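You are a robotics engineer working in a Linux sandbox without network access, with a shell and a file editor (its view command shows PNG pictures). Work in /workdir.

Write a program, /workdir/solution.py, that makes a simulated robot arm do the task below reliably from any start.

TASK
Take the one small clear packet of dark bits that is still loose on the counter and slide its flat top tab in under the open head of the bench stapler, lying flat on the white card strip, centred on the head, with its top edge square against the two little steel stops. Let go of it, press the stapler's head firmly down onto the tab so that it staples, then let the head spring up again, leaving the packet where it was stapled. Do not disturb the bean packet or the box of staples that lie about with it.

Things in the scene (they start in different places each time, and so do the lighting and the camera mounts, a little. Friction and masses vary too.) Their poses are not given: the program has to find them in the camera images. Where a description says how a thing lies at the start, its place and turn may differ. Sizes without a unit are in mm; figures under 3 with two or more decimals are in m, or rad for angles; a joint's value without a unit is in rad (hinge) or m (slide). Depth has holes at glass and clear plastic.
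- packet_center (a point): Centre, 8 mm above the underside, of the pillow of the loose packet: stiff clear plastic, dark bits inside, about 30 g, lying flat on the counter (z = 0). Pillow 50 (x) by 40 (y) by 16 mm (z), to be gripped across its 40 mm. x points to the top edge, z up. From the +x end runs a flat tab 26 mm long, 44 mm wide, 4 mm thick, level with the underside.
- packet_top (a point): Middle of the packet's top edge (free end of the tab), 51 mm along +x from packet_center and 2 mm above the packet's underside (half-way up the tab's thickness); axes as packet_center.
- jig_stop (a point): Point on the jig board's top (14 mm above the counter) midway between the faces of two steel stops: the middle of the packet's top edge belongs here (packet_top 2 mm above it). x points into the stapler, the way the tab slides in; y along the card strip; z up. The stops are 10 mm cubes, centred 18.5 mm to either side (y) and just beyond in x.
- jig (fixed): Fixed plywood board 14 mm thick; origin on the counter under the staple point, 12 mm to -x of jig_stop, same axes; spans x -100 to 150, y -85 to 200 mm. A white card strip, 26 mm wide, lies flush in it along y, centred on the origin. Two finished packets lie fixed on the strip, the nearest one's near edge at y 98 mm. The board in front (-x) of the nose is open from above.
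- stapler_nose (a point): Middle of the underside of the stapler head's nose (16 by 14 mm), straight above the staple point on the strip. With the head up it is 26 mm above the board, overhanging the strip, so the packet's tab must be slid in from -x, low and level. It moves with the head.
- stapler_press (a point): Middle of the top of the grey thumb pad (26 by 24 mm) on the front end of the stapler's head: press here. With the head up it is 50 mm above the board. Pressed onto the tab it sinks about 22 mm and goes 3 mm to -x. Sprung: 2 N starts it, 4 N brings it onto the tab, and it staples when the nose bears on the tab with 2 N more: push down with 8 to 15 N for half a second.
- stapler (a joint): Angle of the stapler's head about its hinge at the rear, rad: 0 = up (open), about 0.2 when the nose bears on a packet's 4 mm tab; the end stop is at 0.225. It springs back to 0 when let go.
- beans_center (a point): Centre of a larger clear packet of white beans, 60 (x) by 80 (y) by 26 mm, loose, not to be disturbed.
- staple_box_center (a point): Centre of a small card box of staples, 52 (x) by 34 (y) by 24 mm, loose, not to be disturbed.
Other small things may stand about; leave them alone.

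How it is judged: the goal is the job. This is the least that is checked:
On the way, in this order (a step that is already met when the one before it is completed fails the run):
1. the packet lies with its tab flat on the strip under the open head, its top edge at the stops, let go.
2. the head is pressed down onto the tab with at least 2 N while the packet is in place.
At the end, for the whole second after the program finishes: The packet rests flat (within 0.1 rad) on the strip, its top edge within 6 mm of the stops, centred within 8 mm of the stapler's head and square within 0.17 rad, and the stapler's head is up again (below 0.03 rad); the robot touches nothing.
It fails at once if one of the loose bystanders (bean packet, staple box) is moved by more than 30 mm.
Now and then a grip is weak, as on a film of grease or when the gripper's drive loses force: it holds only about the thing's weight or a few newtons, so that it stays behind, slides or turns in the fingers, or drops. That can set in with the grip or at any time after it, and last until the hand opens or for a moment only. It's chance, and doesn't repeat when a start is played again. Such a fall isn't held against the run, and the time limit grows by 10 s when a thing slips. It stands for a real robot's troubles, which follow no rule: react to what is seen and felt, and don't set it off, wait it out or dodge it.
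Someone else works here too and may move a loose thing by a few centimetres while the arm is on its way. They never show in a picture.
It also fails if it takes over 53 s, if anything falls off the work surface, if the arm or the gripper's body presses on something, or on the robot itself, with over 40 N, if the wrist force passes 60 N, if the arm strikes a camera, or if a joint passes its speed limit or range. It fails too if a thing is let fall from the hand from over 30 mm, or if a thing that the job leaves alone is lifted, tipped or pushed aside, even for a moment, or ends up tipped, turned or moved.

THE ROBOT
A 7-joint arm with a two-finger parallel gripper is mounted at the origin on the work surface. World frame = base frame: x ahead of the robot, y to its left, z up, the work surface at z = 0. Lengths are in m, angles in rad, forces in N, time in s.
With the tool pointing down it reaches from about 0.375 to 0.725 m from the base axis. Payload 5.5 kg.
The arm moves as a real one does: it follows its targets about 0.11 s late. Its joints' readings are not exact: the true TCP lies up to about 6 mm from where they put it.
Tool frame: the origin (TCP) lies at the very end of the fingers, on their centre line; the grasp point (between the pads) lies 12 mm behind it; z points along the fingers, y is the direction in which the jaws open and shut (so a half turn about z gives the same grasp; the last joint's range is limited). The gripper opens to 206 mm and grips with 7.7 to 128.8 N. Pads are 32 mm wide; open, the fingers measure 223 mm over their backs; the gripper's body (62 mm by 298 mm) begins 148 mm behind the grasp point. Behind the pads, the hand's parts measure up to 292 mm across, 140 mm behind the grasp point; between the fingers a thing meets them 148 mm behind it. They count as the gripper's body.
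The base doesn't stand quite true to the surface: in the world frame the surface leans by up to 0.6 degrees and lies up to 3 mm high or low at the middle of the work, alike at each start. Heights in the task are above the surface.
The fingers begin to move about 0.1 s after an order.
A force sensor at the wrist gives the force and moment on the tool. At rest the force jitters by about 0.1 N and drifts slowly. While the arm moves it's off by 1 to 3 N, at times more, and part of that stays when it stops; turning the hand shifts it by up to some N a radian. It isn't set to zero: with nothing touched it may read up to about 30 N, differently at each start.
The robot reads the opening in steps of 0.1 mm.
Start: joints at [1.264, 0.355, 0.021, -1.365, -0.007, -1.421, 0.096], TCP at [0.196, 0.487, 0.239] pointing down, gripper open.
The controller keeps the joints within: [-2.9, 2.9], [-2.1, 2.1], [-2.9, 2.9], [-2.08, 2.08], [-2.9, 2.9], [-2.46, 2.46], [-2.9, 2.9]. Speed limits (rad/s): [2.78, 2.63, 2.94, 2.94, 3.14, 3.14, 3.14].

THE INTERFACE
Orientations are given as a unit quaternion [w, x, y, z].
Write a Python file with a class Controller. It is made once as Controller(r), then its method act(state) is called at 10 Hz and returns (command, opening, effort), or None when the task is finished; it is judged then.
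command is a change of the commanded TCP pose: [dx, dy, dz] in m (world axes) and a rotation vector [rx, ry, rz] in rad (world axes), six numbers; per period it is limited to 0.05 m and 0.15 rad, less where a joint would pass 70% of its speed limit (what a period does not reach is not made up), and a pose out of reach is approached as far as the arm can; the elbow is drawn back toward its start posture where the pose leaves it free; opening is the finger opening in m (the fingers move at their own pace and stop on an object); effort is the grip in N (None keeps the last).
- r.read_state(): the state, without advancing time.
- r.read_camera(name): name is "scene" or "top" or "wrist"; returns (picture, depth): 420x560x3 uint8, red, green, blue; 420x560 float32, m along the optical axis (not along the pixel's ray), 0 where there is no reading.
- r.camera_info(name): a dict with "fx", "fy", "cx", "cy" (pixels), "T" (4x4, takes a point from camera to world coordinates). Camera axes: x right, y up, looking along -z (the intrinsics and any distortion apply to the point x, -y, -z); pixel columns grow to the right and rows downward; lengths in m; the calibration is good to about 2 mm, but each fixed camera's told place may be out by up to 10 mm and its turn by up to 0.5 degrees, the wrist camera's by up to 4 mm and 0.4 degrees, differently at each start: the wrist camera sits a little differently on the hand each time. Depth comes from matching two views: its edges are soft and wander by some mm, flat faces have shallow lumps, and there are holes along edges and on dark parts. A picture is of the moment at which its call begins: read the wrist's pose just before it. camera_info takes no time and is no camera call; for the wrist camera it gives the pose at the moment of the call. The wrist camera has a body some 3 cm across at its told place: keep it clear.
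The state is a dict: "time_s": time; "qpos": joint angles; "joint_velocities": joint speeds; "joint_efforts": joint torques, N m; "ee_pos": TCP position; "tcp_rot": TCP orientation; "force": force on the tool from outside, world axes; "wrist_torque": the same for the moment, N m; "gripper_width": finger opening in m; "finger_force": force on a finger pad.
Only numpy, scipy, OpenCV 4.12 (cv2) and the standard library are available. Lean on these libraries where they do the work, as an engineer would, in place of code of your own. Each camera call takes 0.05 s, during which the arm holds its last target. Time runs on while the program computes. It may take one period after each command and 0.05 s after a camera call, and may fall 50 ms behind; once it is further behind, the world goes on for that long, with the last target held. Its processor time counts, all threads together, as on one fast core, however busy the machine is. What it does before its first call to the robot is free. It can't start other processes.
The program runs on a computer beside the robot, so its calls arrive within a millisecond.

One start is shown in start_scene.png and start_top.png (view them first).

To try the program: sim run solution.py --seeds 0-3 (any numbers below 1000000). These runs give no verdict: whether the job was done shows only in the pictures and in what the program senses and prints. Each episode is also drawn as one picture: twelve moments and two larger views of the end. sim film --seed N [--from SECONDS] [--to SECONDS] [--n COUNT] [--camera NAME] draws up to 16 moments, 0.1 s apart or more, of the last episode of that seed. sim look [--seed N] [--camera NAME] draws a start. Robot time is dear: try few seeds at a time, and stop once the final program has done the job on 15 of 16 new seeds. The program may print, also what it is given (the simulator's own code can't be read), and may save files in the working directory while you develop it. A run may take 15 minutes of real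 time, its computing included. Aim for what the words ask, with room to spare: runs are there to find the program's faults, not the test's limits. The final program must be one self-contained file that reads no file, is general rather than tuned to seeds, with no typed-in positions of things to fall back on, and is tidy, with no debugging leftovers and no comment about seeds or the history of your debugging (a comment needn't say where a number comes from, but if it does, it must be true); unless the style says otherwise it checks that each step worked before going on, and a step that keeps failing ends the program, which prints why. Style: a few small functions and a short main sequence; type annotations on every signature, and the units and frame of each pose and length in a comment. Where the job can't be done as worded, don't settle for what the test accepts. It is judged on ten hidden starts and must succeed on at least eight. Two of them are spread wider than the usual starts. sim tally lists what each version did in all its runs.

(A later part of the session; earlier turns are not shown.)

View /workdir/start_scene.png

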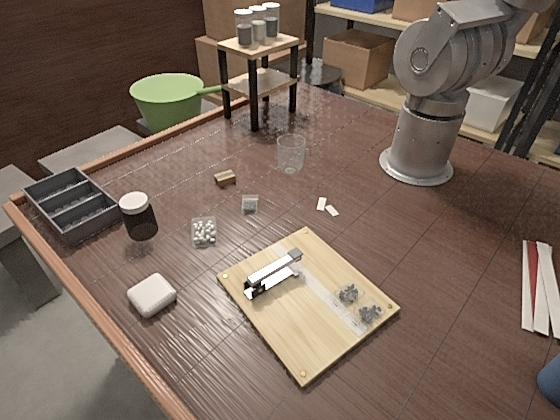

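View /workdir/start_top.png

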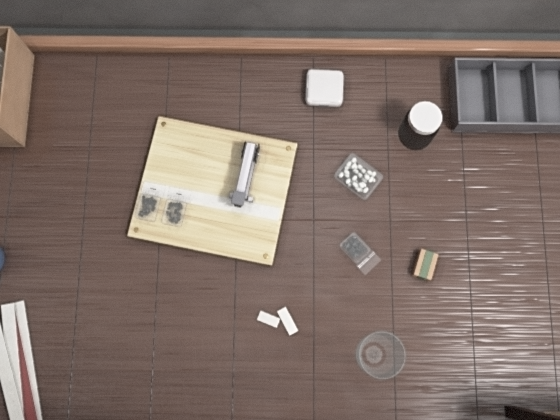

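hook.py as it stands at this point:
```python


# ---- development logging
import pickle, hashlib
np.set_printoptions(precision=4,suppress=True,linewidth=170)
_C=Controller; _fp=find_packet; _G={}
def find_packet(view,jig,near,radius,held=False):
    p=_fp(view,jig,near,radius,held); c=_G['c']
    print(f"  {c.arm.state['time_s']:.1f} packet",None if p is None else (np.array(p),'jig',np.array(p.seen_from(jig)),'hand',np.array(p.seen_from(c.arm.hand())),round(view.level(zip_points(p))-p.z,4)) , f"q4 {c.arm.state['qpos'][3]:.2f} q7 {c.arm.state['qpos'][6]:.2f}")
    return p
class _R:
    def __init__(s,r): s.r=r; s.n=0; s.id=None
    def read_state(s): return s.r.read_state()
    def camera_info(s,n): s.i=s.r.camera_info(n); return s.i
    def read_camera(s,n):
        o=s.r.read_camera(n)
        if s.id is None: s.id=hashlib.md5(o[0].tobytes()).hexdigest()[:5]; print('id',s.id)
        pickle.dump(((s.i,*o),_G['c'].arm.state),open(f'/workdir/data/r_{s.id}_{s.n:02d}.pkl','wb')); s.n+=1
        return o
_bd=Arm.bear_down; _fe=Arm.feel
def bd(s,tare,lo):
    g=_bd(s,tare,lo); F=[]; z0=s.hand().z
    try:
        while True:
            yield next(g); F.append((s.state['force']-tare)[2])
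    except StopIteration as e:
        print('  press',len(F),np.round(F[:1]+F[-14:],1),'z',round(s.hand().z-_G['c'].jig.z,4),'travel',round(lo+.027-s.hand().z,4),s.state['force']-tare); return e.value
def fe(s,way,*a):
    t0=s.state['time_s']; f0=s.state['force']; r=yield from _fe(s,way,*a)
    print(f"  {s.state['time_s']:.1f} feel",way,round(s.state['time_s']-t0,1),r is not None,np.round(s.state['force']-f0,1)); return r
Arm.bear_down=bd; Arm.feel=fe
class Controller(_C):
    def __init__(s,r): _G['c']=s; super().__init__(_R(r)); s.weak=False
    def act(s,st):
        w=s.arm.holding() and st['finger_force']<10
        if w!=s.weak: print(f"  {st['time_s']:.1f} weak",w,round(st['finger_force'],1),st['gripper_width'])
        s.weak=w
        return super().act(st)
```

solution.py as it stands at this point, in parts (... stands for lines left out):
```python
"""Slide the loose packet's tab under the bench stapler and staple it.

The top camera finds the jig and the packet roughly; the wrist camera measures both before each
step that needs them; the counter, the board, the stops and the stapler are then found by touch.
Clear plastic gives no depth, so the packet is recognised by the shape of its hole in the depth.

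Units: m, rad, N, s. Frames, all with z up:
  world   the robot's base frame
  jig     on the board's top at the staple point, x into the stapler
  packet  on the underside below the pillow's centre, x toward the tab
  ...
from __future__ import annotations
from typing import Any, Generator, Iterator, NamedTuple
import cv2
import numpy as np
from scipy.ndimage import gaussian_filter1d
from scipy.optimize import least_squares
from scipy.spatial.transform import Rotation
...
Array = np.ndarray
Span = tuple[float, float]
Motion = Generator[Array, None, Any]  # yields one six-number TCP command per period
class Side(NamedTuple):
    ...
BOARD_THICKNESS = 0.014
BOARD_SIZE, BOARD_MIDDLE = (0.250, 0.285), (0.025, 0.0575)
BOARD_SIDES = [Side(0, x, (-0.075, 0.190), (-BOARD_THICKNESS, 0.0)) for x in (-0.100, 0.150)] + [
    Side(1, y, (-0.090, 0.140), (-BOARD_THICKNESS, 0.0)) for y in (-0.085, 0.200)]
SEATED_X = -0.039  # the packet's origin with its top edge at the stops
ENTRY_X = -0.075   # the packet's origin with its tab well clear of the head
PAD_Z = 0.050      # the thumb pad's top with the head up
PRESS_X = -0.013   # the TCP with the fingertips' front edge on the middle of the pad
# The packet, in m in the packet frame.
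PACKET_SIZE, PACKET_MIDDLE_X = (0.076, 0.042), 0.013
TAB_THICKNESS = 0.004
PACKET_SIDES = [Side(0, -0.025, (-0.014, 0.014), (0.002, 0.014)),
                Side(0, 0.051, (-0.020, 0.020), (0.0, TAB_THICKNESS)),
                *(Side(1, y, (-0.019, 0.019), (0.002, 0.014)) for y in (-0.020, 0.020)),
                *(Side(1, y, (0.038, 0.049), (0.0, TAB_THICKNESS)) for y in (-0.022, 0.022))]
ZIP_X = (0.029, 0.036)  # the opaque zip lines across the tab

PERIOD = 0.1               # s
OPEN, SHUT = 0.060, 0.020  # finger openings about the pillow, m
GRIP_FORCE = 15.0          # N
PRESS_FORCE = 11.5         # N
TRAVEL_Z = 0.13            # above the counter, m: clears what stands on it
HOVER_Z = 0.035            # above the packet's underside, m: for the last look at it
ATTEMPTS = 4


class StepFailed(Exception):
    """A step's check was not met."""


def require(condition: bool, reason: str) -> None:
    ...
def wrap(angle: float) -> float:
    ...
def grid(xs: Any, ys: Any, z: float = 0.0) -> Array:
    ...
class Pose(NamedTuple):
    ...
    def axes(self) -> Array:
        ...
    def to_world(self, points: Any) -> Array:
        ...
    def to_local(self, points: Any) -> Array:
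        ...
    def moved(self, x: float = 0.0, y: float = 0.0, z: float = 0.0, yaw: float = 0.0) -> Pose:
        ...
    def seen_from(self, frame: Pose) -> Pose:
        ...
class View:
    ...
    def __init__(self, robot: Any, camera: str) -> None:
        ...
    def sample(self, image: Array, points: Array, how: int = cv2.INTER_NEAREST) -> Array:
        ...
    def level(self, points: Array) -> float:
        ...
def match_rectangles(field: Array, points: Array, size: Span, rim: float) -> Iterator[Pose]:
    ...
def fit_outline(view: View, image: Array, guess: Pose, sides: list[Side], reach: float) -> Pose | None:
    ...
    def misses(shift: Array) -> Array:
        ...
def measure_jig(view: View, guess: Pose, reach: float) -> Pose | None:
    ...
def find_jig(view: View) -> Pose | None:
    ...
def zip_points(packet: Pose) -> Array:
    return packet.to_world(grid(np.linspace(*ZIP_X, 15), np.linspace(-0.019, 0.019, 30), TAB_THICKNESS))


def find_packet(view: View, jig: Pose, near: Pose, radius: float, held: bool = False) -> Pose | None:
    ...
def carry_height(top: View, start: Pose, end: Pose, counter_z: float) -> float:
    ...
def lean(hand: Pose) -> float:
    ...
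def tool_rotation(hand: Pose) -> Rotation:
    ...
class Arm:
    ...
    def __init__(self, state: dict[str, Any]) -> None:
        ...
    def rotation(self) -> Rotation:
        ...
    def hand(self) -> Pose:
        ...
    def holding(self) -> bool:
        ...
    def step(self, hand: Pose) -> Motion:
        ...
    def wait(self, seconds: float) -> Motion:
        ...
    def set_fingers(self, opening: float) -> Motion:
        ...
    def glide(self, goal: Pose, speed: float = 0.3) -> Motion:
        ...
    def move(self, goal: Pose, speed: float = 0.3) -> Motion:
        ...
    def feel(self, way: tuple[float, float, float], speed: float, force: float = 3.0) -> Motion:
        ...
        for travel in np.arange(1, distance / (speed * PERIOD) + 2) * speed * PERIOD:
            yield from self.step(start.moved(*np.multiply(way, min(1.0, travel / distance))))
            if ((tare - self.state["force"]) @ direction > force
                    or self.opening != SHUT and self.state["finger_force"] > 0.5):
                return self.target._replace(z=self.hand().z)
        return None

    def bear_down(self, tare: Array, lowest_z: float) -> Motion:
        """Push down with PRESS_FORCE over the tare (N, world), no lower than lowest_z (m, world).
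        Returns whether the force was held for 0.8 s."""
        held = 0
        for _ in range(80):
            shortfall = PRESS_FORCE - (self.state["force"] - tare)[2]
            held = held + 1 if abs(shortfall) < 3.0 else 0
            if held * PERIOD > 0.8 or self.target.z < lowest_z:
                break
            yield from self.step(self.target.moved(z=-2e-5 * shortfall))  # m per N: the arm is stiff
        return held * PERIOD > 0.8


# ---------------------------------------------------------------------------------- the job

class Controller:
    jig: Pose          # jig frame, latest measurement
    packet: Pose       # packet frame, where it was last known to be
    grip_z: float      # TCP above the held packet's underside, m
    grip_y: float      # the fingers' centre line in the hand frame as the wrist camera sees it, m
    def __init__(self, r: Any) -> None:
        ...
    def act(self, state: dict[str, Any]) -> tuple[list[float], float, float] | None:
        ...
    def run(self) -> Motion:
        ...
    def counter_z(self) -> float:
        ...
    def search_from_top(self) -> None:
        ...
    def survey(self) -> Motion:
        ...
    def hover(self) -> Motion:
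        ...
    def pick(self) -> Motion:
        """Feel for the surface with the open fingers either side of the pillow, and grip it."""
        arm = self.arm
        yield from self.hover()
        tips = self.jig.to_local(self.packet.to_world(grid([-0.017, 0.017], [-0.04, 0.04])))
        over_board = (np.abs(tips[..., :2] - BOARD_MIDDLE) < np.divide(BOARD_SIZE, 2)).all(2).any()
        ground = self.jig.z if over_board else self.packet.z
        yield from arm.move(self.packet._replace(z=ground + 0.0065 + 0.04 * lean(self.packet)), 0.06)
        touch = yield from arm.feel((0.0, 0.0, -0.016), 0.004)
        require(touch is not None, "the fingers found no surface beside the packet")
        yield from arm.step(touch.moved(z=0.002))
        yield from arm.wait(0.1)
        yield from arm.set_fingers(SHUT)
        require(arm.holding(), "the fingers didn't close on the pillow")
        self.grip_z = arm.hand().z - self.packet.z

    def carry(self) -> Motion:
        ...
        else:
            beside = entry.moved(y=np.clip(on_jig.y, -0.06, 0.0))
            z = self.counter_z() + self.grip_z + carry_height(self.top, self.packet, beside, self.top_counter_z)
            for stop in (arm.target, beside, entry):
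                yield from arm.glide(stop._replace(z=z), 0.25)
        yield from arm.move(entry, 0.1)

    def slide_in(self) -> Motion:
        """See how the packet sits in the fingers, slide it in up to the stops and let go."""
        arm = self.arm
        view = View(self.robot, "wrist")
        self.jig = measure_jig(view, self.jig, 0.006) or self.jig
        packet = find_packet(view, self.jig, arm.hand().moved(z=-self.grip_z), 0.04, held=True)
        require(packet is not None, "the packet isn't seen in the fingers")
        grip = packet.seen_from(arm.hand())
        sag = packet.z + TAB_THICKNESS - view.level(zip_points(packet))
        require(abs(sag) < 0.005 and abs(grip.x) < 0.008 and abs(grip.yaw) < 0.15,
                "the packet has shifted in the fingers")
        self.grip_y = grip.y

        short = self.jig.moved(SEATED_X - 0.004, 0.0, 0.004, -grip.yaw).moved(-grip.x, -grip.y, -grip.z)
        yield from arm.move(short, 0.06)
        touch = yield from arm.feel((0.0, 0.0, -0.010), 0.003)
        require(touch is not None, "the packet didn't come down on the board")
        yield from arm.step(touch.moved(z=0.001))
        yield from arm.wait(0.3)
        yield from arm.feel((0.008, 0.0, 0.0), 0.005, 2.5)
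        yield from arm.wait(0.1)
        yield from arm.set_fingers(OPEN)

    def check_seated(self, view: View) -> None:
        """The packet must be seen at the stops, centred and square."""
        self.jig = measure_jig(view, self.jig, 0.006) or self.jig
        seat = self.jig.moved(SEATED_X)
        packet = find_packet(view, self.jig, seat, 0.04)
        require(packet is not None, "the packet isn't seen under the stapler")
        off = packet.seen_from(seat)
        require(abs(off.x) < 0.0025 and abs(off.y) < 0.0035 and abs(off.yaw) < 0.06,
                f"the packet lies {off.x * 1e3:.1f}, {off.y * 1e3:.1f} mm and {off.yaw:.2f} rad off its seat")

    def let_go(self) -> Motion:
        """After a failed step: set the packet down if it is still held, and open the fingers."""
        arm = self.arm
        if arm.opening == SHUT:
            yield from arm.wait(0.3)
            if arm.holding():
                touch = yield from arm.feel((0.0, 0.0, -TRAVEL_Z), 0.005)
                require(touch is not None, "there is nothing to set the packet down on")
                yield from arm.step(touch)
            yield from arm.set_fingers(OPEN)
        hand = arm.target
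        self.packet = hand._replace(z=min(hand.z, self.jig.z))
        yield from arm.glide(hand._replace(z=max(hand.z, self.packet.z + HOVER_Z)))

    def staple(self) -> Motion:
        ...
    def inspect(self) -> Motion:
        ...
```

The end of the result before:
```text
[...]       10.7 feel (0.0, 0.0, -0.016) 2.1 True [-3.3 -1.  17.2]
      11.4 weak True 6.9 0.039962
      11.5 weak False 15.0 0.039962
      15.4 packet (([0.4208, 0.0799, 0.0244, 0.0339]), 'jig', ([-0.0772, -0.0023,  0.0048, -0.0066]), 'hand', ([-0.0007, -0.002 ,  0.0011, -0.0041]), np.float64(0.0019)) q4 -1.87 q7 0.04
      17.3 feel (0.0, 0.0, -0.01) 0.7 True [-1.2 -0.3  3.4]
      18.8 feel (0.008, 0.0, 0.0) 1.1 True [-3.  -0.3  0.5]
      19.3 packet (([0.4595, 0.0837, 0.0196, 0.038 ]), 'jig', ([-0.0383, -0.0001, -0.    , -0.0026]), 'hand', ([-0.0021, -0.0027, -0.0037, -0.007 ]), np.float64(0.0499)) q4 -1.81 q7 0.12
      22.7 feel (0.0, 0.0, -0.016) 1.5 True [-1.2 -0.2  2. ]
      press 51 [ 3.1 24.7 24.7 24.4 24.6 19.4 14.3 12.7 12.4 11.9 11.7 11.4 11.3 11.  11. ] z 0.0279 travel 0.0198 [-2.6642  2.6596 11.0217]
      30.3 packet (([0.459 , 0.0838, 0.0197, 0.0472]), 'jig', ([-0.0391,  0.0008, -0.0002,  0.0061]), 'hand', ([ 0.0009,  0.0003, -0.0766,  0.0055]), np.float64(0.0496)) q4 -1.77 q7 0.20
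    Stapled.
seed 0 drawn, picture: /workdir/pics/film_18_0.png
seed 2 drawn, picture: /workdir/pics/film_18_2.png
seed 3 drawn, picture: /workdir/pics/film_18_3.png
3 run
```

```bash
cd /workdir; sed -i 's/yield next(g); F.append((s.state\[.force.\]-tare)\[2\])/yield next(g); F.append((s.state["force"]-tare)[2]); VERB and print("     ",round(s.target.z*1e3,2),(s.state["ee_pos"]*1e3).round(2),(s.state["force"]-tare).round(1),round(s.state["finger_force"],1))/; s/^_C=Controller/VERB=True\n_C=Controller/' hook.py; cat solution.py hook.py > dev.py; sim run dev.py --seeds 3 | sed 's/array//g' | tail -75
```

View /workdir/pics/film_18_3.png

```text
      24.1 feel (0.0, 0.0, -0.016) 1.4 True [-1.   0.6  0.8]
          50.45 [482.54  87.08  51.07] [-0.8  1.9  2.8] 1.8
          50.27 [482.54  87.12  50.93] [-0.9  1.3  2.9] 1.8
          50.1 [482.52  87.17  50.77] [-1.1  0.7  3.1] 1.8
          49.93 [482.49  87.22  50.6 ] [-0.7  0.1  3. ] 1.8
          49.76 [482.48  87.18  50.45] [-1.   0.5  3.2] 1.8
          49.6 [482.47  87.21  50.31] [-0.9  0.1  3. ] 1.8
          49.43 [482.47  87.2   50.18] [-1.1  0.   3.1] 1.8
          49.26 [482.44  87.19  49.92] [-0.9  0.3  3. ] 1.8
          49.09 [482.4   87.18  49.58] [-0.9  0.4  3.3] 1.9
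          48.92 [482.39  87.18  49.39] [-1.   0.5  3. ] 1.9
          48.75 [482.39  87.18  49.27] [-1.1  0.5  3.1] 1.9
          48.58 [482.38  87.18  49.15] [-1.1  0.6  3.1] 1.9
          48.42 [482.38  87.18  49.03] [-1.1  0.4  3.2] 1.9
          48.25 [482.38  87.18  48.91] [-1.4  0.5  3. ] 2.0
          48.08 [482.38  87.18  48.79] [-2.   0.5  3.5] 2.0
          47.92 [482.35  87.17  48.46] [-1.5  0.6  3.4] 2.0
          47.76 [482.33  87.16  48.2 ] [-1.6  0.7  3.3] 2.0
          47.6 [482.33  87.16  48.06] [-1.7  0.7  3.4] 2.0
          47.43 [482.32  87.16  47.95] [-1.9  0.7  3.3] 2.1
          47.27 [482.32  87.16  47.82] [-2.4  0.8  4.2] 2.5
          47.12 [482.33  87.16  47.71] [-2.8  0.9  6.2] 3.5
          47.02 [482.33  87.15  47.64] [-3.2  0.8  7.7] 4.3
          46.94 [482.34  87.16  47.58] [-3.6  1.   9.1] 5.0
          46.89 [482.34  87.15  47.54] [-3.8  1.  10.2] 5.6
          46.87 [482.34  87.15  47.5 ] [-4.1  1.1 10.9] 6.1
          46.85 [482.34  87.15  47.48] [-4.2  1.  11.8] 6.5
          46.86 [482.34  87.15  47.46] [-4.4  1.  12.6] 6.8
          46.88 [482.35  87.15  47.44] [-4.6  1.1 13.4] 7.1
          46.92 [482.35  87.15  47.43] [-4.7  1.2 13.6] 7.4
          46.96 [482.35  87.15  47.41] [-5.   1.1 14.2] 7.7
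          47.01 [482.36  87.15  47.4 ] [-5.4  1.1 14.7] 8.0
          47.08 [482.36  87.15  47.38] [-5.6  1.3 15.3] 8.2
          47.15 [482.37  87.15  47.37] [-5.9  1.1 15.6] 8.5
          47.24 [482.38  87.15  47.36] [-6.3  1.2 16.1] 8.7
          47.33 [482.38  87.15  47.35] [-6.7  1.2 16.6] 9.0
          47.43 [482.39  87.15  47.34] [-7.2  1.2 16.8] 9.2
          47.53 [482.4   87.15  47.33] [-7.6  1.1 17. ] 9.4
          47.64 [482.41  87.15  47.33] [-8.1  1.2 17.5] 9.6
          47.77 [482.42  87.16  47.32] [-8.6  0.9 17.9] 9.8
          47.89 [482.42  87.16  47.31] [-8.9  1.1 18.2] 10.0
          48.03 [482.43  87.16  47.3 ] [-9.2  1.  18.5] 10.2
          48.17 [482.44  87.16  47.29] [-9.7  1.  18.9] 10.4
          48.32 [482.45  87.16  47.29] [-10.1   1.1  19.2] 10.6
          48.47 [482.45  87.16  47.28] [-10.5   1.   19.5] 10.8
          48.63 [482.46  87.16  47.28] [-10.8   1.   19.7] 11.0
          48.79 [482.47  87.16  47.27] [-11.3   1.1  20.1] 11.2
          48.97 [482.47  87.16  47.26] [-11.5   1.   20.4] 11.3
          49.14 [482.48  87.16  47.26] [-11.9   1.1  20.6] 11.5
          49.32 [482.49  87.16  47.25] [-12.3   1.   21. ] 11.7
          49.52 [482.45  87.15  47.26] [-10.6   1.3  20.7] 11.3
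          49.7 [482.44  87.15  47.26] [-10.1   1.6  20.7] 11.3
          49.88 [482.42  87.14  47.26] [-9.4  1.7 20.6] 11.2
          50.06 [482.38  87.12  47.26] [-7.5  2.  20.3] 10.8
          50.24 [482.39  87.13  47.26] [-7.8  2.1 20.5] 11.0
          50.42 [482.35  87.11  47.26] [-6.1  2.5 20. ] 10.7
          50.59 [482.36  87.11  47.26] [-6.5  2.4 20.4] 10.8
          50.77 [482.32  87.1   47.26] [-4.8  2.9 20.1] 10.5
          50.94 [482.31  87.1   47.26] [-3.6  3.1 19.9] 10.3
          51.11 [482.29  87.09  47.26] [-3.1  3.2 19.9] 10.3
          51.28 [482.26  87.08  47.36] [-1.6  3.2 15.7] 8.0
          51.36 [482.26  87.09  47.49] [-1.3  2.6 11.7] 6.0
          51.36 [482.26  87.08  47.51] [-1.   2.8 11.3] 5.8
          51.36 [482.25  87.08  47.5 ] [-0.9  2.8 11.3] 5.9
          51.36 [482.26  87.08  47.5 ] [-1.   2.8 11.5] 5.9
          51.36 [482.26  87.09  47.5 ] [-1.   2.8 11.6] 6.0
          51.36 [482.26  87.08  47.49] [-1.   2.9 11.8] 6.1
          51.37 [482.26  87.08  47.49] [-1.1  2.8 11.7] 6.1
          51.37 [482.26  87.09  47.49] [-1.1  2.8 12. ] 6.2
          51.38 [482.26  87.08  47.48] [-1.   2.8 12. ] 6.2
      press 69 [ 2.8 20.4 20.1 19.9 19.9 15.7 11.7 11.3 11.3 11.5 11.6 11.8 11.7 12.  12. ] z 0.0279 travel 0.0206 [-1.0362  2.8378 11.9746]
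      33.5 packet (([0.4589, 0.0842, 0.0196, 0.0388]), 'jig', ([-0.0392,  0.0012, -0.0002, -0.0023]), 'hand', ([ 0.0008,  0.0008, -0.0767, -0.003 ]), np.float64(0.0499)) q4 -1.77 q7 0.20
    Stapled.
seed 3 drawn, picture: /workdir/pics/film_19_3.png
1 run
```

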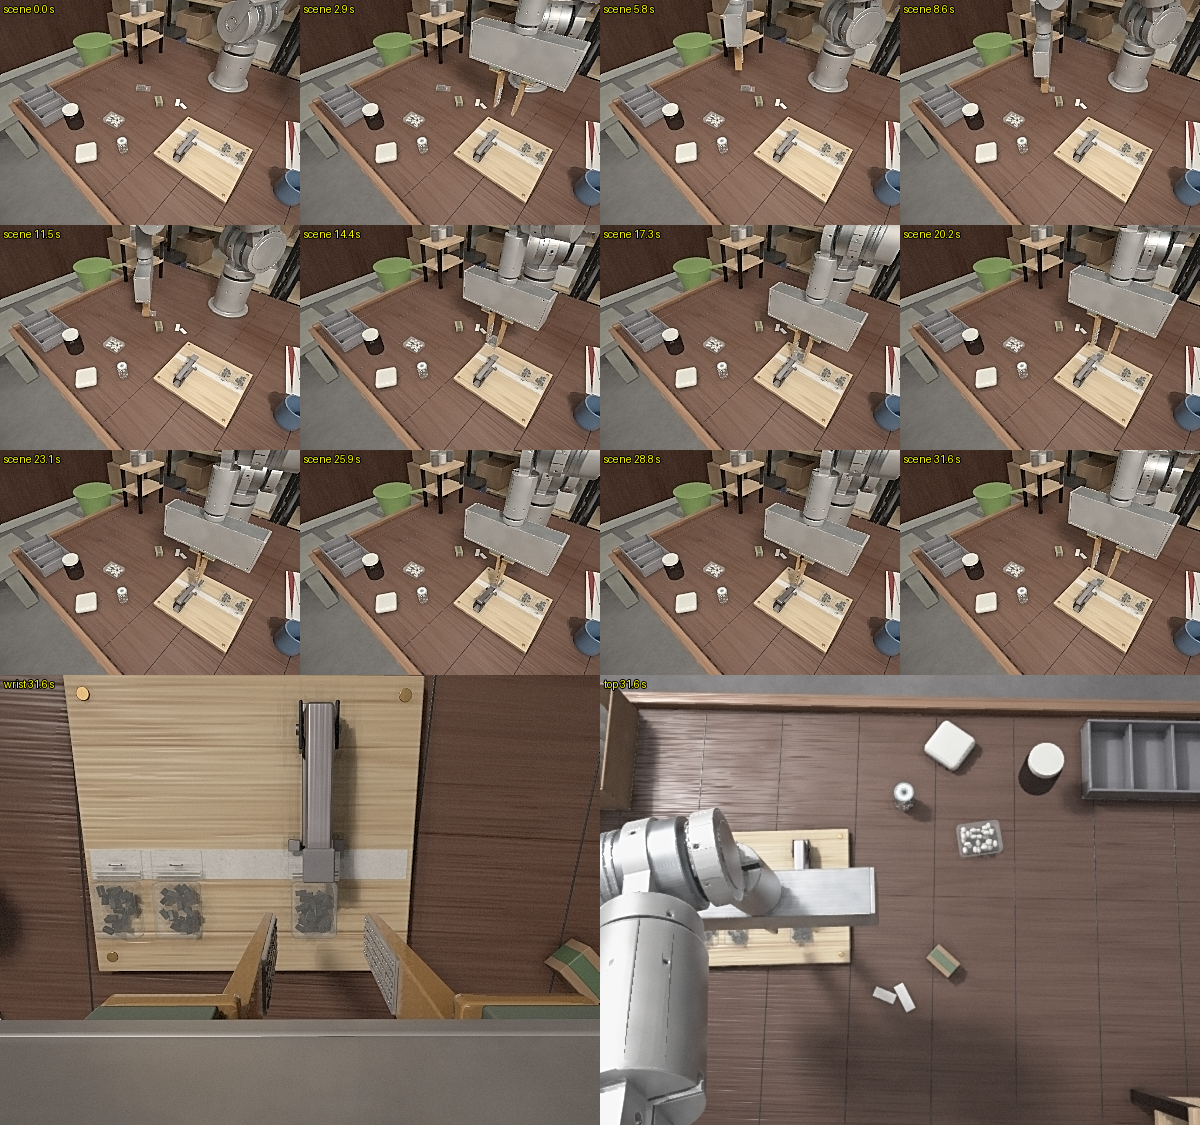

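```bash
cd /workdir; python3 - <<'E'
s=open('solution.py').read()
def rep(a,b):
    global s
    assert s.count(a)==1,a
    s=s.replace(a,b)
a=s.index("    def bear_down("); b=s.index("# ---------------------------------------------------------------------------------- the job")
s=s[:a]+'''    def bear_down(self, tare: Array, lowest_z: float) -> Motion:
        """Push down toward PRESS_FORCE over the tare (N, world), no lower than lowest_z (m, world).
        It never eases off: the joints stick when reversed under load, which adds to the force.
        Returns whether nearly that force was held for PRESS_PERIODS."""
        held = 0
        while held <= PRESS_PERIODS and self.target.z > lowest_z:
            shortfall = PRESS_FORCE - (self.state["force"] - tare)[2]
            held = held + 1 if shortfall < 2.0 else 0
            yield from self.step(self.target.moved(z=-2e-5 * max(0.0, shortfall)))  # m per N
        return held > PRESS_PERIODS


'''+s[b:]
rep("PRESS_FORCE = 11.5         # N","PRESS_FORCE = 10.5         # N\nPRESS_PERIODS = 6")
rep("ZIP_X = (0.029, 0.036)  # the opaque zip lines across the tab","ZIP_X, ZIP_Z = (0.029, 0.036), 0.0047  # the opaque zip lines across the tab")
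rep("np.linspace(-0.019, 0.019, 30), TAB_THICKNESS))","np.linspace(-0.019, 0.019, 30), ZIP_Z))")
a=s.index("    def slide_in("); b=s.index("    def check_seated")
s=s[:a]+'''    def look_at_grip(self) -> tuple[View, Pose]:
        """Measure the jig and the held packet in one view. Returns the view and the packet frame."""
        view = View(self.robot, "wrist")
        self.jig = measure_jig(view, self.jig, 0.006) or self.jig
        packet = find_packet(view, self.jig, self.arm.hand().moved(z=-self.grip_z), 0.04, held=True)
        require(packet is not None, "the packet isn't seen in the fingers")
        return view, packet

    def slide_in(self) -> Motion:
        """Slide the tab in just above the board until it meets the stops, set it down, let go."""
        arm = self.arm
        view, packet = self.look_at_grip()
        grip = packet.seen_from(arm.hand())
        sag = packet.z + ZIP_Z - view.level(zip_points(packet))
        require(-0.003 < sag < 0.005 and abs(grip.x) < 0.008 and abs(grip.yaw) < 0.15,
                "the packet has shifted in the fingers")
        self.grip_y = grip.y
        clearance = 0.002 + max(1.5 * sag, -0.75 * sag)  # a tilted packet's ends hang lower
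        short = self.jig.moved(SEATED_X - 0.004, 0.0, clearance, -grip.yaw)
        yield from arm.move(short.moved(-grip.x, -grip.y, self.grip_z), 0.06)

        off = self.look_at_grip()[1].seen_from(self.jig.moved(SEATED_X))
        require(max(abs(off.x + 0.004), abs(off.y)) < 0.008, "the packet didn't come along with the fingers")
        yield from arm.step(arm.target.moved(y=-off.y))
        yield from arm.wait(0.1)
        yield from arm.feel((0.004 - off.x, 0.0, 0.0), 0.005, 2.5)  # a weak grip slides instead
        touch = yield from arm.feel((0.0, 0.0, -clearance - 0.005), 0.003)
        require(touch is not None, "the packet didn't come down on the board")
        yield from arm.set_fingers(OPEN)

'''+s[b:]
open('solution.py','w').write(s)
E
sed -i 's/^VERB=True/VERB=False/' hook.py
cat > go.sh <<'E'
cat solution.py hook.py > dev.py; sim run dev.py --seeds $1 | sed 's/array//g; s/np.float64//g; s/(forces smoothed[^)]*)//'
E
sh go.sh 3,8,10,11
```

```text
seed 3: ran (30.0 s, 0.35 s of it while the program computed)
  peaks : {'wrist_N': 22.49, 'joint_speed': 0.62}; upsets: ['packet was moved 25 mm at 4.5 s']
  printed:
    id cd346
      0.0 packet (([ 0.3797, -0.3209,  0.0087,  2.2495]), 'jig', ([-0.1351, -0.3982, -0.0142,  2.2042]), 'hand', ([-0.6809, -0.472 , -0.2294,  1.0604]), (0.0025)) q4 -1.37 q7 0.10
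      6.2 packet (([ 0.3681, -0.2973,  0.0032,  2.232 ]), 'jig', ([-0.1439, -0.3767, -0.0165,  2.1931]), 'hand', ([ 0.0258, -0.0052, -0.1363, -0.0165]), (0.0049)) q4 -1.64 q7 -2.85
      6.8 packet (([ 0.3682, -0.2976,  0.0034,  2.2352]), 'jig', ([-0.1438, -0.377 , -0.0163,  2.1964]), 'hand', ([-0.0023,  0.0004, -0.1302, -0.0006]), (0.0048)) q4 -1.72 q7 -2.82
      7.7 packet (([ 0.368 , -0.2967,  0.0033,  2.2366]), 'jig', ([-0.1439, -0.376 , -0.0163,  2.1978]), 'hand', ([ 0.0005,  0.0002, -0.035 ,  0.0011]), (0.0044)) q4 -1.84 q7 -2.82
      10.9 feel (0.0, 0.0, -0.016) 2.1 True [-1.2  1.4 15.5]
      15.6 packet (([0.4209, 0.08  , 0.0244, 0.0283]), 'jig', ([-0.0771, -0.0022,  0.0048, -0.0122]), 'hand', ([-0.0005, -0.0019,  0.0011, -0.0098]), (0.0045)) q4 -1.87 q7 0.03
      16.9 packet (([0.4562, 0.0834, 0.0211, 0.0548]), 'jig', ([-0.0418, -0.0002,  0.0013,  0.0145]), 'hand', ([-0.    , -0.0026,  0.0011,  0.0037]), (0.0482)) q4 -1.80 q7 0.06
      18.0 feel ((0.0068449171965463615), 0.0, 0.0) 0.9 True [-3.8  0.1  1.4]
      19.1 feel (0.0, 0.0, (-0.007268403054872931)) 1.1 True [-4.1 -0.1 13.3]
      19.5 packet (([0.4593, 0.0841, 0.0196, 0.0469]), 'jig', ([-0.0388,  0.0004, -0.0002,  0.0065]), 'hand', ([-0.0022, -0.0016,  0.0012, -0.0036]), (0.0496)) q4 -1.82 q7 0.12
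      22.9 feel (0.0, 0.0, -0.016) 1.5 True [-0.3  0.1  1.9]
      press 31 [ 3.4  3.6  3.6  3.7  4.2  5.7  7.2  8.6  9.8 10.8 11.7 12.4 13.3 13.9 14.7] z 0.0277 travel 0.0201 [-3.8736  2.235  14.7483]
      28.6 packet (([0.459 , 0.084 , 0.0196, 0.0459]), 'jig', ([-0.0391,  0.001 , -0.0002,  0.0044]), 'hand', ([ 0.0008,  0.0004, -0.0768,  0.0047]), (0.0498)) q4 -1.77 q7 0.20
    Stapled.
seed 8: ran (29.52 s, 0.42 s of it while the program computed)
  peaks : {'wrist_N': 14.04, 'joint_speed': 0.21}; upsets: ['packet was moved 16 mm at 4.8 s']
  printed:
    id 59e26
      0.0 packet (([ 0.5292, -0.3136,  0.0045,  4.8725]), 'jig', ([-0.0301, -0.4256, -0.0157, -1.5784]), 'hand', ([-0.6185, -0.608 , -0.2336, -2.5997]), (0.0)) q4 -1.37 q7 0.10
      5.9 packet (([ 0.5361, -0.2997,  0.0043,  4.8699]), 'jig', ([-0.0155, -0.4125, -0.0158, -1.571 ]), 'hand', ([-0.0121,  0.0075, -0.1289, -0.0043]), (0.0047)) q4 -1.16 q7 0.84
      6.9 packet (([ 0.5363, -0.299 ,  0.004 ,  4.8733]), 'jig', ([-0.0152, -0.412 , -0.0161, -1.5676]), 'hand', ([ 0.0008, -0.0014, -0.0354,  0.0003]), (0.0045)) q4 -1.32 q7 0.89
      10.1 feel (0.0, 0.0, -0.016) 2.1 True [-1.6  1.4  9.2]
      14.6 packet (([0.4091, 0.0964, 0.0255, 0.1502]), 'jig', ([-0.0802, -0.0026,  0.0057, -0.0101]), 'hand', ([-0.0009, -0.0012, -0.0017, -0.0073]), (0.0046)) q4 -2.02 q7 0.22
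      16.0 packet (([0.4457, 0.1048, 0.0224, 0.1689]), 'jig', ([-0.0429, -0.0002,  0.0027,  0.0086]), 'hand', ([-0.0004, -0.0017, -0.0017,  0.0013]), (0.0469)) q4 -1.91 q7 0.17
      17.1 feel ((0.007893261120810301), 0.0, 0.0) 0.9 True [-3.4  0.1  1.2]
      18.2 feel (0.0, 0.0, (-0.007180772219121011)) 1.1 True [-3.3 -1.3 11.3]
      18.6 packet (([0.4493, 0.1059, 0.0197, 0.1503]), 'jig', ([-0.0392,  0.0003, -0.0001, -0.01  ]), 'hand', ([-0.0024, -0.0016, -0.0012, -0.0174]), (0.0495)) q4 -1.87 q7 0.13
      21.8 feel (0.0, 0.0, -0.016) 1.3 True [-0.5  0.5  1.4]
      press 38 [ 3.4  4.   4.2  4.2  5.6  6.7  7.9  8.6  9.3  9.8 10.2 10.4 10.6 10.5 10.7] z 0.0279 travel 0.0209 [-4.0471 -0.7129 10.7069]
      28.2 packet (([0.4496, 0.1055, 0.0198, 0.1562]), 'jig', ([-0.0387,  0.0012, -0.0002, -0.004 ]), 'hand', ([ 0.0008,  0.0001, -0.0766, -0.005 ]), (0.0494)) q4 -1.79 q7 0.13
    Stapled.
seed 10: ran (28.12 s, 0.32 s of it while the program computed)
  peaks : {'wrist_N': 12.2, 'joint_speed': 0.29}
  printed:
    id c39ec
      0.0 packet (([ 0.5571, -0.2769, -0.0062,  4.2427]), 'jig', ([ 0.0554, -0.3   , -0.0191, -1.8233]), 'hand', ([-0.574 , -0.6202, -0.2443,  3.0536]), (0.0036)) q4 -1.37 q7 0.10
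      6.0 packet (([ 0.5592, -0.28  ,  0.001 ,  4.2546]), 'jig', ([ 0.0603, -0.2987, -0.0158, -1.808 ]), 'hand', ([ 0.0033,  0.0033, -0.1218,  0.0101]), (0.0048)) q4 -1.14 q7 1.53
      6.8 packet (([ 0.5587, -0.2802,  0.001 ,  4.2529]), 'jig', ([ 0.0598, -0.2989, -0.0158, -1.8096]), 'hand', ([ 0.0005, -0.0007, -0.0348, -0.0021]), (0.0047)) q4 -1.28 q7 1.54
      9.3 feel (0.0, 0.0, -0.016) 1.3 True [-0.3  0.3  2.2]
      13.6 packet (([0.4899, 0.0416, 0.0223, 6.0541]), 'jig', ([-0.0788,  0.0001,  0.0056, -0.0128]), 'hand', ([ 0.0001,  0.0009, -0.0048, -0.0083]), (0.0046)) q4 -1.84 q7 0.48
      14.8 packet (([0.5251, 0.031 , 0.0193, 6.0634]), 'jig', ([-0.0424, -0.0024,  0.0026, -0.0051]), 'hand', ([ 0.0005,  0.0009, -0.0048, -0.0064]), (0.0466)) q4 -1.73 q7 0.41
      16.1 feel ((0.007415055944830766), 0.0, 0.0) 1.0 True [-4.7  1.1  1.6]
      17.2 feel (0.0, 0.0, (-0.007154918880944986)) 1.1 True [-2.  -0.8  5.7]
      17.6 packet (([0.5291, 0.0349, 0.0165, 6.0733]), 'jig', ([-0.0393,  0.0023, -0.0002,  0.0046]), 'hand', ([-0.0016, -0.    , -0.0044, -0.002 ]), (0.0493)) q4 -1.69 q7 0.36
      20.5 feel (0.0, 0.0, -0.016) 1.0 True [-0.2  0.6  1.5]
      press 36 [ 3.   3.7  3.6  3.7  4.5  6.   8.2  8.7  9.3  9.6 10.  10.3 10.3 10.6 10.6] z 0.0304 travel 0.0209 [-4.1707 -0.6781 10.5716]
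      26.6 packet (([0.5291, 0.0348, 0.0166, 6.0722]), 'jig', ([-0.0393,  0.0024, -0.0002,  0.0054]), 'hand', ([ 0.0016,  0.0024, -0.0768,  0.0021]), (0.0492)) q4 -1.61 q7 0.35
    Stapled.
seed 11: ran (29.75 s, 0.45 s of it while the program computed)
  peaks : {'wrist_N': 53.69, 'joint_speed': 0.24}
  printed:
    id 71d01
      0.0 packet (([ 0.3591, -0.2495,  0.006 ,  5.4345]), 'jig', ([-0.0039, -0.3967, -0.0136, -0.569 ]), 'hand', ([-0.6223, -0.4263, -0.2321, -2.0377]), (0.0007)) q4 -1.37 q7 0.10
      5.5 packet (([ 0.3639, -0.2543,  0.0012,  5.4166]), 'jig', ([-0.004 , -0.3967, -0.0164, -0.5734]), 'hand', ([ 0.0063, -0.0016, -0.1344, -0.0199]), (0.005)) q4 -1.71 q7 0.22
      6.5 packet (([ 0.3644, -0.2538,  0.0011,  5.4176]), 'jig', ([-0.0037, -0.3961, -0.0165, -0.5723]), 'hand', ([ 0.0008,  0.001 , -0.0355, -0.0007]), (0.0046)) q4 -1.85 q7 0.20
      9.3 feel (0.0, 0.0, -0.016) 1.7 True [-2.5  5.6 42.4]
      15.6 packet (([0.408 , 0.1419, 0.0238, 5.9892]), 'jig', ([-0.0765, -0.006 ,  0.0065, -0.0033]), 'hand', ([-0.0005, -0.0042, -0.0012, -0.0006]), (0.0045)) q4 -1.96 q7 0.72
      16.8 packet (([0.4422, 0.1366, 0.0201, 5.989 ]), 'jig', ([-0.0424, -0.0012,  0.0027, -0.0018]), 'hand', ([-0.0002, -0.0044, -0.0012, -0.0008]), (0.0468)) q4 -1.87 q7 0.67
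      18.1 feel ((0.007422269215235304), 0.0, 0.0) 1.0 True [-3.9  1.9  1.3]
      19.1 feel (0.0, 0.0, (-0.007326970029496056)) 1.0 True [-4.1 -0.4 15.5]
      19.4 packet (([0.446 , 0.1375, 0.0173, 5.9879]), 'jig', ([-0.039 ,  0.0009, -0.    , -0.0057]), 'hand', ([-0.0011, -0.0021, -0.0015, -0.004 ]), (0.0496)) q4 -1.85 q7 0.65
      22.4 feel (0.0, 0.0, -0.016) 1.1 True [-1.   0.4  1.1]
      press 35 [ 2.9  3.6  3.6  3.7  5.1  6.6  7.8  8.8  9.5  9.8 10.1 10.4 10.3 10.5 10.6] z 0.0298 travel 0.0208 [-5.4959  3.6967 10.6224]
      28.4 packet (([0.4457, 0.1372, 0.0175, 5.9863]), 'jig', ([-0.0392,  0.0016, -0.0001, -0.0049]), 'hand', ([ 0.0009,  0.0003, -0.0764, -0.0085]), (0.0495)) q4 -1.78 q7 0.65
    Stapled.
seed 3 drawn, picture: /workdir/pics/film_23_3.png
seed 8 drawn, picture: /workdir/pics/film_23_8.png
seed 10 drawn, picture: /workdir/pics/film_23_10.png
seed 11 drawn, picture: /workdir/pics/film_23_11.png
4 run
```

```bash
cd /workdir; python3 - <<'E'
s=open('solution.py').read()
def rep(a,b):
    global s
    assert s.count(a)==1,a
    s=s.replace(a,b)
a=s.index("        yield from arm.move(self.packet._replace(z=ground + 0.0065"); b=s.index("        yield from arm.set_fingers(SHUT)")
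s=s[:a]+'''        yield from arm.move(self.packet._replace(z=ground + TIP_CLEARANCE + 0.04 * lean(self.packet)), 0.05)
'''+s[b:]
rep('''"""Feel for the surface with the open fingers either side of the pillow, and grip it."""''','''"""Lower the open fingers either side of the pillow, just clear of the surface, and grip."""''')
rep("ATTEMPTS = 4","TIP_CLEARANCE = 0.0055     # fingertips above the surface, m: covers the wrist camera's error\nATTEMPTS = 4")
a=s.index("    def look_at_grip("); b=s.index("    def check_seated")
s=s[:a]+'''    def measure_grip(self) -> tuple[Pose, float]:
        """The held packet's frame in the hand frame, and how far (m) its zip has sunk."""
        view, hand = View(self.robot, "wrist"), self.arm.hand()
        self.jig = measure_jig(view, self.jig, 0.006) or self.jig
        packet = find_packet(view, self.jig, hand.moved(z=-self.grip_z), 0.04, held=True)
        require(packet is not None, "the packet isn't seen in the fingers")
        grip, sag = packet.seen_from(hand), packet.z + ZIP_Z - view.level(zip_points(packet))
        require(-0.003 < sag < 0.005 and abs(grip.x) < 0.008 and abs(grip.yaw) < 0.15,
                "the packet has shifted in the fingers")
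        return grip, sag

    def slide_in(self) -> Motion:
        """Slide the tab in just above the board until it meets the stops, set it down, let go.
        A weak grip gives way unfelt, so it is the look afterwards that tells if this worked."""
        arm = self.arm
        grip, sag = self.measure_grip()
        self.grip_y = grip.y
        clearance = 0.002 + max(1.5 * sag, -0.75 * sag)  # one end of a tilted packet hangs lower
        short = self.jig.moved(SEATED_X - 0.004, 0.0, clearance, -grip.yaw)
        yield from arm.move(short.moved(-grip.x, -grip.y, self.grip_z), 0.06)
        yield from arm.feel((0.009, 0.0, 0.0), 0.005, 2.5)
        yield from arm.feel((0.0, 0.0, -clearance - 0.001), 0.003)
        yield from arm.set_fingers(OPEN)

'''+s[b:]
rep('''                touch = yield from arm.feel((0.0, 0.0, -TRAVEL_Z), 0.005)
                require(touch is not None, "there is nothing to set the packet down on")
                yield from arm.step(touch)
''','''                gap = arm.target.z - self.grip_z - self.jig.z
                yield from arm.feel((0.0, 0.0, -max(gap, 0.001)), 0.005)
''')
rep("set the packet down if it is still held,","set the packet down on the board if it is still held,")
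rep("abs(off.y) < 0.0035","abs(off.y) < 0.004")
rep("PRESS_PERIODS = 6","PRESS_PERIODS = 5")
rep("the counter, the board, the stops and the stapler are then found by touch.","the stops, the board and the stapler's thumb pad are then found by touch.")
open('solution.py','w').write(s)
E
sh go.sh 3,7,11,12,13,14
```

```text
seed 3: ran (26.88 s, 0.08 s of it while the program computed)
  peaks : {'wrist_N': 17.51, 'joint_speed': 0.62}; upsets: ['packet was moved 25 mm at 4.2 s']
  printed:
    id cd346
      0.0 packet (([ 0.3797, -0.3209,  0.0087,  2.2495]), 'jig', ([-0.1351, -0.3982, -0.0142,  2.2042]), 'hand', ([-0.6809, -0.472 , -0.2294,  1.0604]), (0.0025)) q4 -1.37 q7 0.10
      5.9 packet (([ 0.3681, -0.2973,  0.0032,  2.232 ]), 'jig', ([-0.1438, -0.3767, -0.0165,  2.1932]), 'hand', ([ 0.0258, -0.0052, -0.1363, -0.0165]), (0.0049)) q4 -1.64 q7 -2.85
      6.5 packet (([ 0.3681, -0.2976,  0.0034,  2.2353]), 'jig', ([-0.1438, -0.377 , -0.0162,  2.1965]), 'hand', ([-0.0023,  0.0004, -0.1302, -0.0005]), (0.0048)) q4 -1.72 q7 -2.82
      7.4 packet (([ 0.368 , -0.2966,  0.0034,  2.2375]), 'jig', ([-0.1439, -0.376 , -0.0163,  2.1987]), 'hand', ([ 0.0005,  0.0002, -0.035 ,  0.0018]), (0.0045)) q4 -1.84 q7 -2.82
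      13.2 packet (([0.421 , 0.0798, 0.0245, 0.0354]), 'jig', ([-0.0769, -0.0022,  0.0048, -0.0057]), 'hand', ([-0.0003, -0.002 , -0.0059, -0.0032]), (0.0044)) q4 -1.87 q7 0.06
      15.5 feel (0.009, 0.0, 0.0) 1.0 True [-4.7 -0.1  1.4]
      16.6 feel (0.0, 0.0, (-0.003406853097280082)) 1.1 True [-1.1  0.2  3.3]
      17.0 packet (([0.4593, 0.0837, 0.0195, 0.0432]), 'jig', ([-0.0386,  0.0002, -0.0002,  0.0022]), 'hand', ([-0.0014, -0.0022, -0.0057, -0.0011]), (0.0496)) q4 -1.82 q7 0.13
      20.3 feel (0.0, 0.0, -0.016) 1.5 True [-1.3  0.7  1.5]
      press 26 [ 3.2  3.6  3.9  3.8  3.6  3.9  4.1  8.2  9.6 11.  11.9 12.8 13.8 14.6 15.3] z 0.0277 travel 0.0198 [-2.5524  2.273  15.2917]
      25.5 packet (([0.4588, 0.0836, 0.0196, 0.0427]), 'jig', ([-0.0393,  0.0006, -0.0002,  0.0017]), 'hand', ([ 0.0008,  0.0002, -0.0767,  0.0008]), (0.0497)) q4 -1.77 q7 0.20
    Stapled.
seed 7: ran (31.13 s, 0.08 s of it while the program computed)
  peaks : {'wrist_N': 11.42, 'joint_speed': 0.25}
  printed:
    id 01376
      0.0 packet (([ 0.4037, -0.4409,  0.0035,  4.5203]), 'jig', ([ 0.0284, -0.6606, -0.0173, -1.601 ]), 'hand', ([-0.7833, -0.539 , -0.2346, -2.9519]), (0.0038)) q4 -1.37 q7 0.10
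      6.3 packet (([ 0.4004, -0.4429,  0.0032,  4.512 ]), 'jig', ([ 0.0286, -0.6607, -0.0173, -1.5981]), 'hand', ([ 0.0034, -0.0039, -0.1292, -0.0099]), (0.005)) q4 -1.24 q7 0.91
      7.1 packet (([ 0.4007, -0.4431,  0.003 ,  4.5152]), 'jig', ([ 0.0289, -0.6609, -0.0175, -1.5949]), 'hand', ([ 0.0008,  0.0008, -0.035 ,  0.0031]), (0.0046)) q4 -1.39 q7 0.92
      16.2 packet (([0.4111, 0.223 , 0.0262, 6.1241]), 'jig', ([-0.0764, -0.0036,  0.0059,  0.0096]), 'hand', ([ 0.0011, -0.0016, -0.0056,  0.014 ]), (0.0062)) q4 -1.88 q7 0.80
      18.3 feel (0.009, 0.0, 0.0) 0.9 True [-4.   1.9  0.8]
      19.8 feel (0.0, 0.0, (-0.0041576631015515465)) 1.5 False [-1.6 -1.1 -0.8]
      20.2 packet (([0.4491, 0.2199, 0.0203, 6.1075]), 'jig', ([-0.0385, -0.0002,  0.0001, -0.007 ]), 'hand', ([ 0.0004, -0.0024, -0.005 ,  0.0073]), (0.0494)) q4 -1.77 q7 0.71
      23.5 feel (0.0, 0.0, -0.016) 1.3 True [-1.1  0.5  1.9]
      press 37 [ 3.4  4.   4.3  3.9  4.3  5.   6.4  7.8  8.7  9.2  9.8 10.3 10.3  9.7  9.9] z 0.028 travel 0.0209 [-4.5596  1.3357  9.8749]
      29.8 packet (([0.449 , 0.2196, 0.0203, 6.1093]), 'jig', ([-0.0385,  0.0003, -0.0001, -0.0037]), 'hand', ([ 0.0009, -0.0007, -0.0766, -0.0084]), (0.0497)) q4 -1.68 q7 0.70
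    Stapled.
seed 11: ran (28.03 s, 0.08 s of it while the program computed)
  peaks : {'wrist_N': 15.66, 'joint_speed': 0.24}
  printed:
    id 71d01
      0.0 packet (([ 0.3591, -0.2495,  0.006 ,  5.4345]), 'jig', ([-0.0039, -0.3967, -0.0136, -0.569 ]), 'hand', ([-0.6223, -0.4263, -0.2321, -2.0377]), (0.0007)) q4 -1.37 q7 0.10
      5.2 packet (([ 0.3639, -0.2543,  0.0012,  5.4165]), 'jig', ([-0.0043, -0.3967, -0.0165, -0.5739]), 'hand', ([ 0.0063, -0.0016, -0.1344, -0.0199]), (0.005)) q4 -1.71 q7 0.22
      6.1 packet (([ 0.3645, -0.2537,  0.0011,  5.4162]), 'jig', ([-0.0039, -0.396 , -0.0166, -0.5742]), 'hand', ([ 0.0008,  0.0011, -0.0354, -0.002 ]), (0.0046)) q4 -1.85 q7 0.20
      13.5 packet (([0.4092, 0.1413, 0.0238, 5.9962]), 'jig', ([-0.0754, -0.0059,  0.0065,  0.0029]), 'hand', ([ 0.0008, -0.0044, -0.0049,  0.0058]), (0.0049)) q4 -1.95 q7 0.72
      15.7 feel (0.009, 0.0, 0.0) 1.0 True [-4.   2.3  2.1]
      16.7 feel (0.0, 0.0, (-0.003140093676941968)) 1.0 True [-2.6 -1.3  7.9]
      17.1 packet (([0.446 , 0.1365, 0.0175, 5.993 ]), 'jig', ([-0.0386,  0.    ,  0.0001, -0.0001]), 'hand', ([-0.    , -0.0045, -0.0043,  0.0057]), (0.0495)) q4 -1.85 q7 0.65
      20.1 feel (0.0, 0.0, -0.016) 1.0 True [-0.7 -0.3  0.9]
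      press 41 [ 3.2  3.8  4.   3.8  4.4  5.8  7.2  8.   8.9  9.4 10.1 10.1 10.3 10.5 10.5] z 0.0298 travel 0.0215 [-2.3715  0.4127 10.5483]
      26.7 packet (([0.4454, 0.1361, 0.0175, 5.9872]), 'jig', ([-0.0392,  0.0005, -0.0001, -0.0044]), 'hand', ([ 0.0008, -0.0007, -0.0765, -0.0068]), (0.0493)) q4 -1.78 q7 0.65
    Stapled.
seed 12: ran (28.38 s, 0.13 s of it while the program computed)
  peaks : {'wrist_N': 11.13, 'joint_speed': 0.28}
  printed:
    id cec30
      0.0 packet (([ 0.4936, -0.1036, -0.0009,  4.0954]), 'jig', ([ 0.064 , -0.3097, -0.0189, -1.9887]), 'hand', ([-0.4369, -0.4967, -0.239 ,  2.9064]), (0.0075)) q4 -1.37 q7 0.10
      5.2 packet (([ 0.4928, -0.1135,  0.0057,  4.0927]), 'jig', ([ 0.0641, -0.3098, -0.0161, -1.9853]), 'hand', ([ 0.0105,  0.0042, -0.123 , -0.005 ]), (0.0047)) q4 -1.50 q7 1.88
      6.1 packet (([ 0.4928, -0.113 ,  0.0056,  4.0808]), 'jig', ([ 0.0639, -0.3094, -0.0162, -1.9971]), 'hand', ([ 0.0005, -0.    , -0.035 , -0.0115]), (0.0048)) q4 -1.64 q7 1.87
      13.5 packet (([0.4177, 0.216 , 0.0276, 6.0697]), 'jig', ([-0.0769, -0.0025,  0.0058, -0.0108]), 'hand', ([-0.0002, -0.0014, -0.0058, -0.0082]), (0.0056)) q4 -1.86 q7 0.80
      15.8 feel (0.009, 0.0, 0.0) 1.0 True [-4.2  1.8  1.3]
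      17.2 feel (0.0, 0.0, (-0.0036695699615027786)) 1.4 False [-2.5 -0.9  1.9]
      17.6 packet (([0.4555, 0.21  , 0.0215, 6.0855]), 'jig', ([-0.0387, -0.0008, -0.0003,  0.005 ]), 'hand', ([-0.0014, -0.0027, -0.0057, -0.003 ]), (0.0494)) q4 -1.75 q7 0.70
      20.9 feel (0.0, 0.0, -0.016) 1.5 True [-1.2  0.8  1.5]
      press 35 [ 3.2  3.5  3.8  3.7  5.3  6.5  7.8  8.4  9.2  9.7  9.9 10.2 10.5 10.3 10.4] z 0.0267 travel 0.0206 [-3.1435  0.9088 10.4076]
      27.0 packet (([0.4555, 0.2103, 0.0216, 6.0809]), 'jig', ([-0.039 , -0.0001, -0.0002,  0.0005]), 'hand', ([ 0.0008, -0.0007, -0.0769, -0.0029]), (0.0496)) q4 -1.68 q7 0.71
    Stapled.
seed 13: ran (26.7 s)
  peaks : {'wrist_N': 14.78, 'joint_speed': 0.22}; upsets: ['packet was moved 32 mm at 3.4 s']
  printed:
    id ccec5
      0.0 packet (([ 0.4816, -0.1379,  0.0101,  6.0459]), 'jig', ([ 0.0086, -0.3359, -0.0182, -0.0943]), 'hand', ([-0.4732, -0.4984, -0.228 , -1.4264]), (0.0079)) q4 -1.37 q7 0.10
      4.7 packet (([ 0.4564, -0.1802,  0.0031,  6.0372]), 'jig', ([-0.0022, -0.3668, -0.0161, -0.0909]), 'hand', ([-0.0165, -0.0492, -0.1371, -0.0121]), (0.0047)) q4 -1.56 q7 -0.03
      5.3 packet (([ 0.4566, -0.1804,  0.0029,  6.0313]), 'jig', ([-0.002 , -0.367 , -0.0163, -0.0967]), 'hand', ([ 0.0015,  0.0021, -0.1307, -0.0015]), (0.005)) q4 -1.61 q7 -0.11
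      6.2 packet (([ 0.4562, -0.1796,  0.0033,  6.032 ]), 'jig', ([-0.0025, -0.3662, -0.0159, -0.0961]), 'hand', ([ 0.0005,  0.0008, -0.0348, -0.0019]), (0.0048)) q4 -1.74 q7 -0.12
      11.1 weak True 3.7 0.039962
      11.6 packet (([0.4394, 0.1877, 0.0244, 6.1147]), 'jig', ([-0.0759, -0.0066,  0.0045, -0.0147]), 'hand', ([ 0.0003, -0.0046, -0.0048, -0.0129]), (0.0047)) q4 -1.82 q7 0.64
      14.7 feel (0.009, 0.0, 0.0) 1.9 False [-0.2 -0.  -0.2]
      15.9 feel (0.0, 0.0, (-0.00302214619358658)) 1.2 False [0.4 0.1 0.7]
      16.0 weak False 3.4 0.039962
      16.3 packet (([0.476 , 0.1881, 0.0195, 6.1381]), 'jig', ([-0.0397, -0.0006, -0.0004,  0.0087]), 'hand', ([-0.0056, -0.0056, -0.0047, -0.0041]), (0.0496)) q4 -1.71 q7 0.58
      19.4 feel (0.0, 0.0, -0.016) 1.3 True [-1.2  0.2  1.6]
      press 33 [ 3.4  3.9  4.   3.9  4.1  5.6  7.   7.9  8.7  9.1  9.7  9.9 10.1 10.2 10.2] z 0.0284 travel 0.0205 [-3.9523  3.2551 10.242 ]
      25.4 packet (([0.4764, 0.1879, 0.0192, 6.1473]), 'jig', ([-0.0395, -0.0002, -0.0002,  0.0172]), 'hand', ([ 0.0006, -0.0009, -0.0774,  0.0158]), (0.0497)) q4 -1.65 q7 0.60
    Stapled.
seed 14: ran (25.01 s, 0.06 s of it while the program computed)
  peaks : {'wrist_N': 14.32, 'joint_speed': 0.51}
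  printed:
    id cb22b
      0.0 packet (([ 0.6754, -0.1094,  0.0065,  2.0883]), 'jig', ([ 0.0779, -0.2937, -0.0152,  1.864 ]), 'hand', ([-0.3745, -0.6676, -0.2316,  0.8993]), (0.0044)) q4 -1.37 q7 0.10
      5.4 packet (([ 0.6837, -0.1251,  0.0042,  2.0685]), 'jig', ([ 0.0874, -0.2933, -0.0153,  1.8653]), 'hand', ([-0.0154, -0.0001, -0.1335, -0.0191]), (0.0051)) q4 -1.04 q7 -2.07
      6.3 packet (([ 0.684 , -0.1251,  0.0042,  2.0671]), 'jig', ([ 0.0877, -0.2934, -0.0153,  1.864 ]), 'hand', ([-0.0008, -0.0015, -0.034 , -0.0008]), (0.005)) q4 -1.12 q7 -2.08
      11.8 packet (([0.4647, 0.1259, 0.0241, 0.2056]), 'jig', ([-0.0769, -0.0034,  0.0046, -0.0004]), 'hand', ([-0.0012, -0.0031, -0.0052,  0.0028]), (0.0047)) q4 -1.75 q7 0.02
      14.3 feel (0.009, 0.0, 0.0) 1.3 True [-5.7 -2.1 -0. ]
      14.5 feel (0.0, 0.0, (-0.003057541036036982)) 0.2 True [-6.  -0.8  5.1]
      14.9 packet (([0.5013, 0.137 , 0.0192, 0.2037]), 'jig', ([-0.0395,  0.0002, -0.0004, -0.0034]), 'hand', ([-0.0038, -0.0035, -0.0081,  0.0004]), (0.0496)) q4 -1.67 q7 0.10
      18.1 feel (0.0, 0.0, -0.016) 1.4 True [-0.5 -0.3  1.7]
      press 30 [ 3.3  3.7  4.   3.7  4.6  5.9  6.8  7.9  8.9  9.5 10.2 10.6 11.2 11.6 12.2] z 0.0283 travel 0.0201 [-3.1085  1.0592 12.1733]
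      23.7 packet (([0.5011, 0.1371, 0.0192, 0.2014]), 'jig', ([-0.0397,  0.0009, -0.0005, -0.0064]), 'hand', ([ 0.0014,  0.0009, -0.0771, -0.0054]), (0.0497)) q4 -1.63 q7 0.13
    Stapled.
seed 3 drawn, picture: /workdir/pics/film_29_3.png
seed 7 drawn, picture: /workdir/pics/film_29_7.png
seed 11 drawn, picture: /workdir/pics/film_29_11.png
seed 12 drawn, picture: /workdir/pics/film_29_12.png
seed 13 drawn, picture: /workdir/pics/film_29_13.png
seed 14 drawn, picture: /workdir/pics/film_29_14.png
6 run
```

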